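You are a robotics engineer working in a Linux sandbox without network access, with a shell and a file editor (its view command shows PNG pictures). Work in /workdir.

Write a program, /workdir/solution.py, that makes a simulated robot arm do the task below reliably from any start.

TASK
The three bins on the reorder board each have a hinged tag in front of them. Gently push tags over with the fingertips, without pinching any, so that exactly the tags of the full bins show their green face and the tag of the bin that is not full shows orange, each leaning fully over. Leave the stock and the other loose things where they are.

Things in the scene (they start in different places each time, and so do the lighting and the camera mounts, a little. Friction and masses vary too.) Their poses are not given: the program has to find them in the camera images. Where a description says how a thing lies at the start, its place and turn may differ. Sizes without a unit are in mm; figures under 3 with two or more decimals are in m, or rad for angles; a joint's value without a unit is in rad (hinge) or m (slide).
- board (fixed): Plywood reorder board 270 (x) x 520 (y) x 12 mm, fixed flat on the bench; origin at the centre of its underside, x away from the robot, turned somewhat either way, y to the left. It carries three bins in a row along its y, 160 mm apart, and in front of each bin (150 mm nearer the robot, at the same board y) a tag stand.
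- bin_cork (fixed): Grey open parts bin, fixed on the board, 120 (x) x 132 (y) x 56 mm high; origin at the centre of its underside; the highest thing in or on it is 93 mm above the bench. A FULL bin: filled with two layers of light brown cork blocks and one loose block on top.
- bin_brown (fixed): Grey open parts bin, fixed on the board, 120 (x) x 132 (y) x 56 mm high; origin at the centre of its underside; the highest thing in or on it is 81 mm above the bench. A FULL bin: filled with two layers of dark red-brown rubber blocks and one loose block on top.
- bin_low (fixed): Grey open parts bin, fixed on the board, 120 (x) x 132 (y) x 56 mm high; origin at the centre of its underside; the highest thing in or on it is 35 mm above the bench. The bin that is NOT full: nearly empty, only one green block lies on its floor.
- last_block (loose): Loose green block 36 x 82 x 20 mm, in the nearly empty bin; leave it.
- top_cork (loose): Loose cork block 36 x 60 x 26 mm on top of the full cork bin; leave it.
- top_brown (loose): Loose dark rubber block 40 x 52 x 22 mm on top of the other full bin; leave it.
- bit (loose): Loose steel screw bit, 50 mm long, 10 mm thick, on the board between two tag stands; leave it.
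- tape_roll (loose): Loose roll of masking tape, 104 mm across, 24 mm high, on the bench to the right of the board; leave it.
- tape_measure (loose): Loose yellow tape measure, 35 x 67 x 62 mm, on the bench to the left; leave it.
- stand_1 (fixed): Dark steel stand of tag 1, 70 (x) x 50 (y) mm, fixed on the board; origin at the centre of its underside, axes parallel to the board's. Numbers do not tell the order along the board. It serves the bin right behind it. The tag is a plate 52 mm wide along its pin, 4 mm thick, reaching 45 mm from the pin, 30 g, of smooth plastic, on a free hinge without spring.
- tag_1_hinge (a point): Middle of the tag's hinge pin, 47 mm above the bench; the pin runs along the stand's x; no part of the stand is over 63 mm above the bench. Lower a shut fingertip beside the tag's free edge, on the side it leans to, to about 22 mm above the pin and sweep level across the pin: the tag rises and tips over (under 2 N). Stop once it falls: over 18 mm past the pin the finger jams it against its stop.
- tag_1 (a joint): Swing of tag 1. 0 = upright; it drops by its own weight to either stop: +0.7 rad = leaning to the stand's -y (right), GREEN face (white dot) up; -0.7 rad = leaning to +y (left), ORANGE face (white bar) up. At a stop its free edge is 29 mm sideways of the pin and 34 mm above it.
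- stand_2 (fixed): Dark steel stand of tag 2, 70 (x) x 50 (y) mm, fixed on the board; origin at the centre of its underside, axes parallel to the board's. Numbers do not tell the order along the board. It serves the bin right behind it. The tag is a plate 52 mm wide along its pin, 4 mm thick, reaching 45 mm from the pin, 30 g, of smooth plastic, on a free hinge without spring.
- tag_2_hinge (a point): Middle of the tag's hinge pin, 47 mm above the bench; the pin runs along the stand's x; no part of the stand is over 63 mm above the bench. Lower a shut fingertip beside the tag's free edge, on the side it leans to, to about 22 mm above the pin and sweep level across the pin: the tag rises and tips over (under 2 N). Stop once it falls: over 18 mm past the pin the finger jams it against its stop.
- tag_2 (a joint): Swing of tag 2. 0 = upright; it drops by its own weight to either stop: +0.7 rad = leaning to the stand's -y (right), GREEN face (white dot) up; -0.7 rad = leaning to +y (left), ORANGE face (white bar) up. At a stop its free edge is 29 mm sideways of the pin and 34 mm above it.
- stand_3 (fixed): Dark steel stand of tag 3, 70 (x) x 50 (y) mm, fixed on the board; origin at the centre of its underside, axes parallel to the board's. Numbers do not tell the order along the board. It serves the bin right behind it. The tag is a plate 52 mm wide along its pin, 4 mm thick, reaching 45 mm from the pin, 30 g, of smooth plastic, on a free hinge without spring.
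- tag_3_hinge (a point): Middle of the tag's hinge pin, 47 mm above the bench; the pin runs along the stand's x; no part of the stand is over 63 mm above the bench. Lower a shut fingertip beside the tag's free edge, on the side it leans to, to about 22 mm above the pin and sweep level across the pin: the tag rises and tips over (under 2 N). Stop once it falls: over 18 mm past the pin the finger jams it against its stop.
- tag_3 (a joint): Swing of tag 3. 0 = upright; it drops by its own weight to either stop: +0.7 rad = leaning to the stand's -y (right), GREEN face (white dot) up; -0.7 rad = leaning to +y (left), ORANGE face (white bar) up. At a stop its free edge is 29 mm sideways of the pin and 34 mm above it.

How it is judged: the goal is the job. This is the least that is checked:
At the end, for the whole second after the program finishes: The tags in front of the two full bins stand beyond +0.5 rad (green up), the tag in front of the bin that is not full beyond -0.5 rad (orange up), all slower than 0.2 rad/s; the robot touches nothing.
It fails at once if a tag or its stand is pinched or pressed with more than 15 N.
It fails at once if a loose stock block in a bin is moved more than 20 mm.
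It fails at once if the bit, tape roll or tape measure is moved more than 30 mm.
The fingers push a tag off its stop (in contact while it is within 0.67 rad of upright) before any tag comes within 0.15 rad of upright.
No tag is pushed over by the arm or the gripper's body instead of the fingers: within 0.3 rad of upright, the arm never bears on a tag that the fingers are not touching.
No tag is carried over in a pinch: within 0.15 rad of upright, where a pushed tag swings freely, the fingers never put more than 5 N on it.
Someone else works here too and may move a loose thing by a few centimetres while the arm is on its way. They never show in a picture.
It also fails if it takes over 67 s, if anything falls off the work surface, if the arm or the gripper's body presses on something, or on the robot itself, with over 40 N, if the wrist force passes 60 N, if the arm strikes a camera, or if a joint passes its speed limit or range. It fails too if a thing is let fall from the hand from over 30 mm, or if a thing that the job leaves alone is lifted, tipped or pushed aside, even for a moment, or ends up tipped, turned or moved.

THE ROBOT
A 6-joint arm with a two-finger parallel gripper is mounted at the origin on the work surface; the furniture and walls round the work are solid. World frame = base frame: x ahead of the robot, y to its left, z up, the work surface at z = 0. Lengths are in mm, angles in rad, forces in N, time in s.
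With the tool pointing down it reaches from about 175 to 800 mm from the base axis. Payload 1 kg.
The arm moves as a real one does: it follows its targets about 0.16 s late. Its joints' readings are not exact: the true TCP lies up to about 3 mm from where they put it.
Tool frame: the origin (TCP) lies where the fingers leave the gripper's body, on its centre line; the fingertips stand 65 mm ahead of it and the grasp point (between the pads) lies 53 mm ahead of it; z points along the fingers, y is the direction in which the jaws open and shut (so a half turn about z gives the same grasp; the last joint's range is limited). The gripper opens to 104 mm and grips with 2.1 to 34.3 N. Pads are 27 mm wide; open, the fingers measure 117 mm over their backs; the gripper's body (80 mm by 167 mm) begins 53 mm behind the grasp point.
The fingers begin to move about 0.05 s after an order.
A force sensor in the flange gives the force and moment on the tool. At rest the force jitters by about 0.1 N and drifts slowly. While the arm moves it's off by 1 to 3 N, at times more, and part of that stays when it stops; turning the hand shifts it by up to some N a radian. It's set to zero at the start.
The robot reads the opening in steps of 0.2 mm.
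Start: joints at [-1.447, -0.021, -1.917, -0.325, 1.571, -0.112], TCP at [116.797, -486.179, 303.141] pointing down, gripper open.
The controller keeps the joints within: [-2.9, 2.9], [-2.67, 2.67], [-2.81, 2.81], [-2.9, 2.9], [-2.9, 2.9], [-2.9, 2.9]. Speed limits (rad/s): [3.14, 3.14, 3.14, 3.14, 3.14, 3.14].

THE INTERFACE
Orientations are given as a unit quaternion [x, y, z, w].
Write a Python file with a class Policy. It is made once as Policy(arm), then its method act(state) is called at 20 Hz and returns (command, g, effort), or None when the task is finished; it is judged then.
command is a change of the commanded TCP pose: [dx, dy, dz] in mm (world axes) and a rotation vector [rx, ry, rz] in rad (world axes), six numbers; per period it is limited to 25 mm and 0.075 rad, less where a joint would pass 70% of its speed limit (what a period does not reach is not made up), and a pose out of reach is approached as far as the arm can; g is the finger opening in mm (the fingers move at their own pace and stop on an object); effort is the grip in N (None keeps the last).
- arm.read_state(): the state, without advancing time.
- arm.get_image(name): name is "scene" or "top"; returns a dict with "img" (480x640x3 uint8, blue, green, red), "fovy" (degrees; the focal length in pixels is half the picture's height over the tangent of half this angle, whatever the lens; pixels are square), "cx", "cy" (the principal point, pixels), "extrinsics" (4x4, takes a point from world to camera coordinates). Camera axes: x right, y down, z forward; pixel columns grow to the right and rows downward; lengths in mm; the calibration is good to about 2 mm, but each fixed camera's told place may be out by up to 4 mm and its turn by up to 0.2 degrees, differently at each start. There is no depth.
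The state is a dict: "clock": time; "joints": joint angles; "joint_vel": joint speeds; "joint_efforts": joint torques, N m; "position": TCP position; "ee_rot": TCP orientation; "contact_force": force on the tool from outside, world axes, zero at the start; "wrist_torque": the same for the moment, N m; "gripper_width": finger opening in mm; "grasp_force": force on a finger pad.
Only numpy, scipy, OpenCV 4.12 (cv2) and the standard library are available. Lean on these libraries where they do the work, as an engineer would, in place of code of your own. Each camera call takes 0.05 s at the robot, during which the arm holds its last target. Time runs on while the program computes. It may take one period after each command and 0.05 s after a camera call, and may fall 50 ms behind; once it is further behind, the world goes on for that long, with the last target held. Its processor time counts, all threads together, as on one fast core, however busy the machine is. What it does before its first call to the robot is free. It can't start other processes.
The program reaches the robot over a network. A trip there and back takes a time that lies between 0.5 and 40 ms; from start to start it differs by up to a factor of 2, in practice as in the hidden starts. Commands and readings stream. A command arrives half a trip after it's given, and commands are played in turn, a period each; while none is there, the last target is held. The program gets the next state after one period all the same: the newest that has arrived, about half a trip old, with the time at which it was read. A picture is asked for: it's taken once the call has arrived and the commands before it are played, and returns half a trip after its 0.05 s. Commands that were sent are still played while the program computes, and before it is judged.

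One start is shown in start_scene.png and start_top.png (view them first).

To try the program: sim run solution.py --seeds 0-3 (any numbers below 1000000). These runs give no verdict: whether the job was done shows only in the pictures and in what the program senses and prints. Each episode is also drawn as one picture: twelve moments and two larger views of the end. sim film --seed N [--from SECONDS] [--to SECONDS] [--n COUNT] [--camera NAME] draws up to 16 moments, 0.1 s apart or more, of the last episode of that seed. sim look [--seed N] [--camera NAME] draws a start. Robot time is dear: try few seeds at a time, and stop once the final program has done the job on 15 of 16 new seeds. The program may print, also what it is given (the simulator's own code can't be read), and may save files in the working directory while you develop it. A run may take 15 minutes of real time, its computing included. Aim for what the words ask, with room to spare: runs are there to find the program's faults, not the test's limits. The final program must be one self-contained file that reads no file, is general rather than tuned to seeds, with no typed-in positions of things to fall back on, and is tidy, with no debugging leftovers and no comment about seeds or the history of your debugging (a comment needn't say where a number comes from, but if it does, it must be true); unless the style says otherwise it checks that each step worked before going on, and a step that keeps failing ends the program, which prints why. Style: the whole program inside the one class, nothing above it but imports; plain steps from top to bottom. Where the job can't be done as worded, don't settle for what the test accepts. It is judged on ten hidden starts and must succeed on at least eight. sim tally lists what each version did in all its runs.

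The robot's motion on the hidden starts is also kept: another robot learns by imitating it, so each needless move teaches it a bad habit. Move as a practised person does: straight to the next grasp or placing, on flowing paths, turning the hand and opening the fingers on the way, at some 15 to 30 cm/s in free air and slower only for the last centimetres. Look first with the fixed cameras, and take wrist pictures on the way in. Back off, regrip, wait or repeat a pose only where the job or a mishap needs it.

View /workdir/start_scene.png

View /workdir/start_top.png

```bash
cd /workdir; ls -la; sim --help; sim run --help; sim look --help; sim film --help; python3 -V; nproc
```

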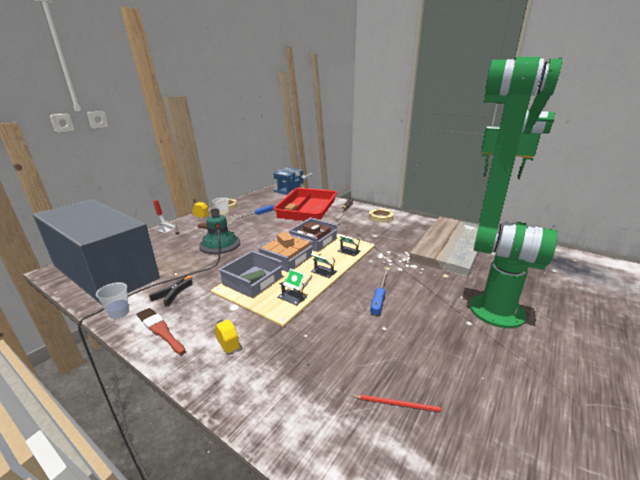

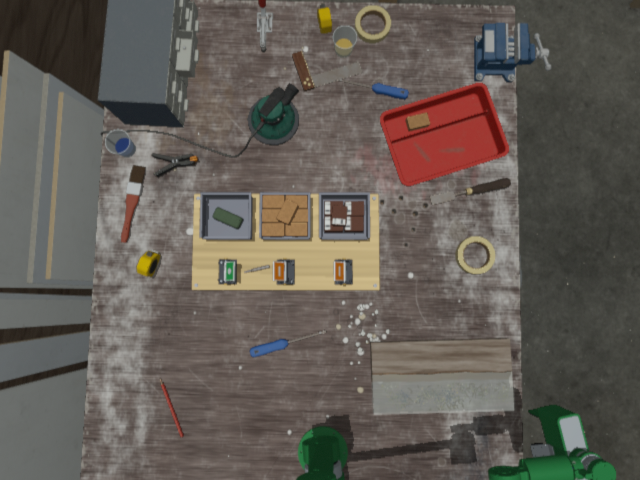

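```text
total 840
drwxr-xr-x  3 agent agent   4096 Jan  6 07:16 .
drwxr-xr-x 23 root  root    4096 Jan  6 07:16 ..
drwxr-xr-x  2 agent agent   4096 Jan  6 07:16 pics
-rw-r--r--  1 agent agent 465418 Jan  1  1970 start_scene.png
-rw-r--r--  1 agent agent 380332 Jan  1  1970 start_top.png
usage: sim [-h] {run,look,film,tally} ...

positional arguments:
  {run,look,film,tally}

options:
  -h, --help            show this help message and exit
usage: sim run [-h] [--seeds SEEDS] [--film] program

positional arguments:
  program

options:
  -h, --help     show this help message and exit
  --seeds SEEDS
  --film
usage: sim look [-h] [--seed SEED] [--camera CAMERA]

options:
  -h, --help       show this help message and exit
  --seed SEED
  --camera CAMERA
usage: sim film [-h] [--seed SEED] [--from START] [--to STOP] [--n N]
                [--camera CAMERA]

options:
  -h, --help       show this help message and exit
  --seed SEED
  --from START
  --to STOP
  --n N
  --camera CAMERA
Python 3.13.15
4
```

```bash
cd /workdir; for s in 1 2; do sim look --seed $s; done; sim look --seed 3 --camera top; ls -la pics; sim tally
```

```bash
cd /workdir; python3 -c "
import cv2,numpy as np
a=cv2.imread('start_top.png')[180:305,180:395];b=cv2.imread('start_scene.png')[205:330,190:405]
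cv2.imwrite('z.png',np.vstack([cv2.resize(x,None,fx=5,fy=5,interpolation=cv2.INTER_CUBIC) for x in (a,b)]))"
```

View /workdir/z.png

```text
picture: /workdir/pics/look_1.png
picture: /workdir/pics/look_2.png
picture: /workdir/pics/look_3.png
total 1316
drwxr-xr-x 2 agent agent   4096 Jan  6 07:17 .
drwxr-xr-x 3 agent agent   4096 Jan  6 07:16 ..
-rw-r--r-- 1 agent agent 468523 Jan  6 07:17 look_1.png
-rw-r--r-- 1 agent agent 473529 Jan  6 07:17 look_2.png
-rw-r--r-- 1 agent agent 389709 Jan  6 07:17 look_3.png
no runs yet
```

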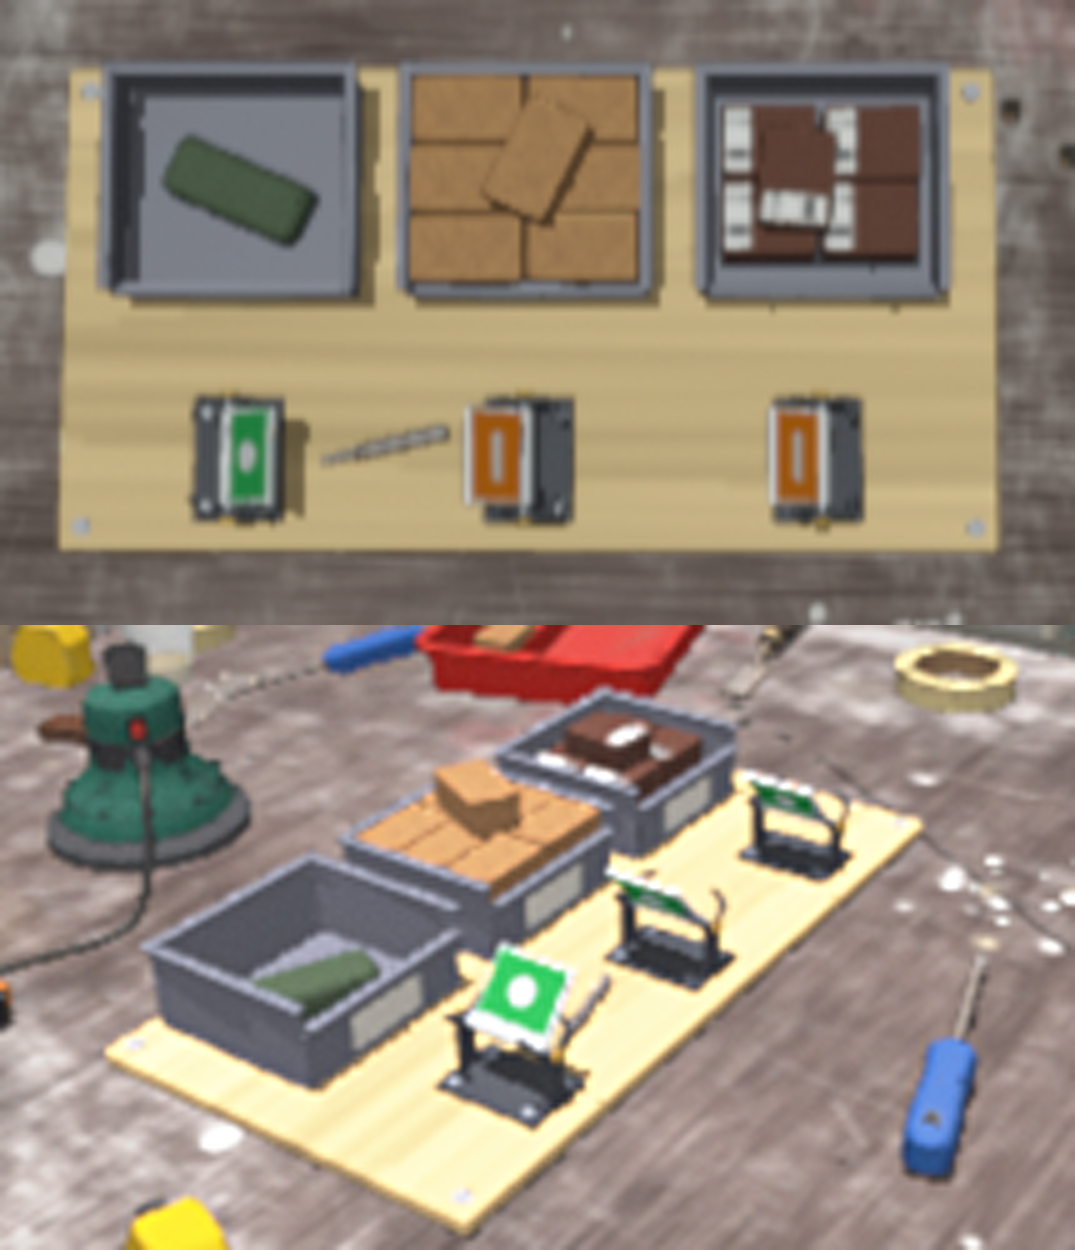

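```bash
cd /workdir; mkdir -p data; cat > cap.py <<'E'
import numpy as np, pickle, os, time
class Policy:
    def __init__(s, arm):
        s.arm=arm
    def act(s, st):
        d={n:s.arm.get_image(n) for n in ("top","scene")}
        d['st']=st
        k=len(os.listdir('/workdir/data'))
        pickle.dump(d,open(f'/workdir/data/c{k}_{os.getpid()}.pkl','wb'))
        np.set_printoptions(precision=4,suppress=True)
        print(k,st)
        for n in ("top","scene"): print({a:b for a,b in d[n].items() if a!='img'})
        return None
E
time sim run cap.py --seeds 0-5; ls data pics
```

```text
seed 0: ran (1.43 s)
  peaks (forces smoothed over 0.04 s; joint_speed as a share of its limit): {'wrist_N': 0.26, 'joint_speed': 0.0}
  printed:
    3 {'clock': 0.0, 'joints': array([-1.4468, -0.0192, -1.9203, -0.3201,  1.5716, -0.1119]), 'joint_vel': array([ 0.0002, -0.0016,  0.0027, -0.0103, -0.0001, -0.0001]), 'joint_efforts': array([ 0.0239, -8.3783,  9.0948, -1.8398, -0.0069,  0.0117]), 'position': array([ 116.6992, -484.6053,  299.7055]), 'ee_rot': array([ 0.7854, -0.619 , -0.0034, -0.0039]), 'contact_force': array([0., 0., 0.]), 'wrist_torque': array([-0.0001, -0.0012,  0.0007]), 'grasp_force': 0.0, 'gripper_width': 103.66799999999999}
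    {'fovy': 50.880532173849176, 'cx': 313.59646167920687, 'cy': 243.13323774846492, 'extrinsics': array([[   0.0041,   -1.    ,    0.002 ,   45.6515],
           [  -0.9946,   -0.0043,   -0.1034,  564.1627],
           [   0.1034,   -0.0015,   -0.9946, 1325.8994],
           [   0.    ,    0.    ,    0.    ,    1.    ]])}
    {'fovy': 71.13743490303987, 'cx': 321.885813943068, 'cy': 239.17591327644465, 'extrinsics': array([[ -0.8323,  -0.5539,  -0.0237, 450.8654],
           [ -0.2213,   0.3711,  -0.9018, 169.4578],
           [  0.5083,  -0.7453,  -0.4314, 873.9337],
           [  0.    ,   0.    ,   0.    ,   1.    ]])}
seed 1: ran (1.43 s)
  peaks (forces smoothed over 0.04 s; joint_speed as a share of its limit): {'wrist_N': 0.26, 'joint_speed': 0.0}
  printed:
    1 {'clock': 0.0, 'joints': array([-1.4468, -0.0192, -1.9203, -0.3201,  1.5716, -0.1118]), 'joint_vel': array([-0.0003, -0.0012,  0.0028, -0.0101,  0.0013,  0.0006]), 'joint_efforts': array([ 0.0303, -8.4167,  9.1093, -1.8354,  0.0255,  0.0273]), 'position': array([ 116.7013, -484.6042,  299.7012]), 'ee_rot': array([ 0.7854, -0.619 , -0.0034, -0.0039]), 'contact_force': array([0., 0., 0.]), 'wrist_torque': array([0.0138, 0.0092, 0.0052]), 'grasp_force': 0.0, 'gripper_width': 103.66799999999999}
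    {'fovy': 50.880532173849176, 'cx': 313.59646167920687, 'cy': 243.13323774846492, 'extrinsics': array([[  -0.0193,   -0.9998,    0.0064,   38.1007],
           [  -0.9967,    0.0188,   -0.0789,  532.3026],
           [   0.0787,   -0.0079,   -0.9969, 1336.6021],
           [   0.    ,    0.    ,    0.    ,    1.    ]])}
    {'fovy': 71.13743490303987, 'cx': 321.885813943068, 'cy': 239.17591327644465, 'extrinsics': array([[ -0.8103,  -0.5861,  -0.0041, 490.8029],
           [ -0.2528,   0.3557,  -0.8998, 181.9151],
           [  0.5288,  -0.728 ,  -0.4363, 869.5872],
           [  0.    ,   0.    ,   0.    ,   1.    ]])}
seed 2: ran (1.43 s)
  peaks (forces smoothed over 0.04 s; joint_speed as a share of its limit): {'wrist_N': 0.26, 'joint_speed': 0.0}
  printed:
    2 {'clock': 0.0, 'joints': array([-1.4468, -0.0192, -1.9203, -0.3201,  1.5716, -0.1118]), 'joint_vel': array([-0.0004, -0.0017,  0.0039, -0.0098,  0.0009, -0.0006]), 'joint_efforts': array([ 0.024 , -8.4426,  9.0937, -1.8404, -0.0042, -0.0211]), 'position': array([ 116.7035, -484.6037,  299.7019]), 'ee_rot': array([ 0.7854, -0.619 , -0.0034, -0.0039]), 'contact_force': array([0., 0., 0.]), 'wrist_torque': array([-0.0002,  0.002 ,  0.0015]), 'grasp_force': 0.0, 'gripper_width': 103.66799999999999}
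    {'fovy': 50.880532173849176, 'cx': 313.59646167920687, 'cy': 243.13323774846492, 'extrinsics': array([[  -0.029 ,   -0.9996,   -0.0053,   51.3272],
           [  -0.9946,    0.0294,   -0.0991,  546.2914],
           [   0.0992,    0.0024,   -0.9951, 1353.0431],
           [   0.    ,    0.    ,    0.    ,    1.    ]])}
    {'fovy': 71.13743490303987, 'cx': 321.885813943068, 'cy': 239.17591327644465, 'extrinsics': array([[ -0.8163,  -0.5776,   0.0028, 452.5974],
           [ -0.2559,   0.3573,  -0.8983, 187.192 ],
           [  0.5179,  -0.734 ,  -0.4394, 874.3473],
           [  0.    ,   0.    ,   0.    ,   1.    ]])}
seed 3: ran (1.42 s)
  peaks (forces smoothed over 0.04 s; joint_speed as a share of its limit): {'wrist_N': 0.26, 'joint_speed': 0.0}
  printed:
    0 {'clock': 0.0, 'joints': array([-1.4468, -0.0192, -1.9203, -0.3201,  1.5716, -0.1118]), 'joint_vel': array([-0.0005, -0.001 ,  0.0035, -0.0096,  0.0003, -0.0004]), 'joint_efforts': array([-0.0005, -8.486 ,  9.0871, -1.8075,  0.0096, -0.0042]), 'position': array([ 116.7028, -484.6029,  299.7002]), 'ee_rot': array([ 0.7854, -0.619 , -0.0034, -0.0039]), 'contact_force': array([0., 0., 0.]), 'wrist_torque': array([-0.0109,  0.0017,  0.0083]), 'grasp_force': 0.0, 'gripper_width': 103.66799999999999}
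    {'fovy': 50.880532173849176, 'cx': 313.59646167920687, 'cy': 243.13323774846492, 'extrinsics': array([[  -0.0126,   -0.9999,   -0.0048,   43.5502],
           [  -0.9962,    0.0129,   -0.0863,  544.5655],
           [   0.0864,    0.0037,   -0.9963, 1353.9677],
           [   0.    ,    0.    ,    0.    ,    1.    ]])}
    {'fovy': 71.13743490303987, 'cx': 321.885813943068, 'cy': 239.17591327644465, 'extrinsics': array([[ -0.8086,  -0.588 ,   0.0207, 465.3102],
           [ -0.2704,   0.3401,  -0.9007, 204.7038],
           [  0.5225,  -0.7339,  -0.4339, 876.8444],
           [  0.    ,   0.    ,   0.    ,   1.    ]])}
seed 4: ran (1.42 s)
  peaks (forces smoothed over 0.04 s; joint_speed as a share of its limit): {'wrist_N': 0.26, 'joint_speed': 0.0}
  printed:
    4 {'clock': 0.0, 'joints': array([-1.4468, -0.0192, -1.9203, -0.3201,  1.5716, -0.1119]), 'joint_vel': array([-0.0002, -0.0012,  0.0032, -0.0104,  0.0001,  0.0001]), 'joint_efforts': array([ 0.0189, -8.4653,  9.0869, -1.8287, -0.0304, -0.016 ]), 'position': array([ 116.7019, -484.6035,  299.7008]), 'ee_rot': array([ 0.7854, -0.619 , -0.0034, -0.0039]), 'contact_force': array([0., 0., 0.]), 'wrist_torque': array([ 0.0019, -0.0036,  0.0169]), 'grasp_force': 0.0, 'gripper_width': 103.66799999999999}
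    {'fovy': 50.880532173849176, 'cx': 313.59646167920687, 'cy': 243.13323774846492, 'extrinsics': array([[  -0.0315,   -0.9995,    0.0056,   42.9173],
           [  -0.9939,    0.0308,   -0.1056,  568.9463],
           [   0.1054,   -0.0089,   -0.9944, 1319.1761],
           [   0.    ,    0.    ,    0.    ,    1.    ]])}
    {'fovy': 71.13743490303987, 'cx': 321.885813943068, 'cy': 239.17591327644465, 'extrinsics': array([[ -0.8175,  -0.5758,   0.0065, 474.714 ],
           [ -0.262 ,   0.3619,  -0.8946, 189.3977],
           [  0.5128,  -0.7331,  -0.4467, 892.2703],
           [  0.    ,   0.    ,   0.    ,   1.    ]])}
seed 5: ran (1.42 s)
  peaks (forces smoothed over 0.04 s; joint_speed as a share of its limit): {'wrist_N': 0.26, 'joint_speed': 0.0}
  printed:
    5 {'clock': 0.0, 'joints': array([-1.4468, -0.0192, -1.9203, -0.3201,  1.5716, -0.1119]), 'joint_vel': array([ 0.0001, -0.0006,  0.003 , -0.0107,  0.0007, -0.0001]), 'joint_efforts': array([ 0.0218, -8.519 ,  9.0576, -1.8152, -0.0383,  0.0137]), 'position': array([ 116.7025, -484.6041,  299.7041]), 'ee_rot': array([ 0.7854, -0.619 , -0.0034, -0.0039]), 'contact_force': array([0., 0., 0.]), 'wrist_torque': array([-0.0162, -0.0057, -0.0014]), 'grasp_force': 0.0, 'gripper_width': 103.66799999999999}
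    {'fovy': 50.880532173849176, 'cx': 313.59646167920687, 'cy': 243.13323774846492, 'extrinsics': array([[  -0.0185,   -0.9998,    0.0018,   42.5473],
           [  -0.9937,    0.0182,   -0.1109,  553.7441],
           [   0.1108,   -0.0038,   -0.9938, 1348.0348],
           [   0.    ,    0.    ,    0.    ,    1.    ]])}
    {'fovy': 71.13743490303987, 'cx': 321.885813943068, 'cy': 239.17591327644465, 'extrinsics': array([[ -0.8106,  -0.5855,  -0.0121, 492.1419],
           [ -0.2301,   0.3374,  -0.9128, 197.7089],
           [  0.5385,  -0.7371,  -0.4082, 872.5506],
           [  0.    ,   0.    ,   0.    ,   1.    ]])}
6 run
data:
c0_952.pkl
c1_948.pkl
c2_950.pkl
c3_947.pkl
c4_980.pkl
c5_983.pkl

pics:
look_1.png
look_2.png
look_3.png

real	0m58.514s
user	0m0.051s
sys	0m0.013s
```

```bash
cd /workdir; python3 -c "
import cv2,numpy as np,pickle,glob
D=[pickle.load(open(f,'rb')) for f in sorted(glob.glob('data/c*'))]
cv2.imwrite('z.png',np.vstack([np.hstack([d['top']['img'] for d in D[i:i+3]]) for i in (0,3)]))
cv2.imwrite('z2.png',np.vstack([np.hstack([d['scene']['img'] for d in D[i:i+3]]) for i in (0,3)]))
"
```

View /workdir/z.png

View /workdir/z2.png

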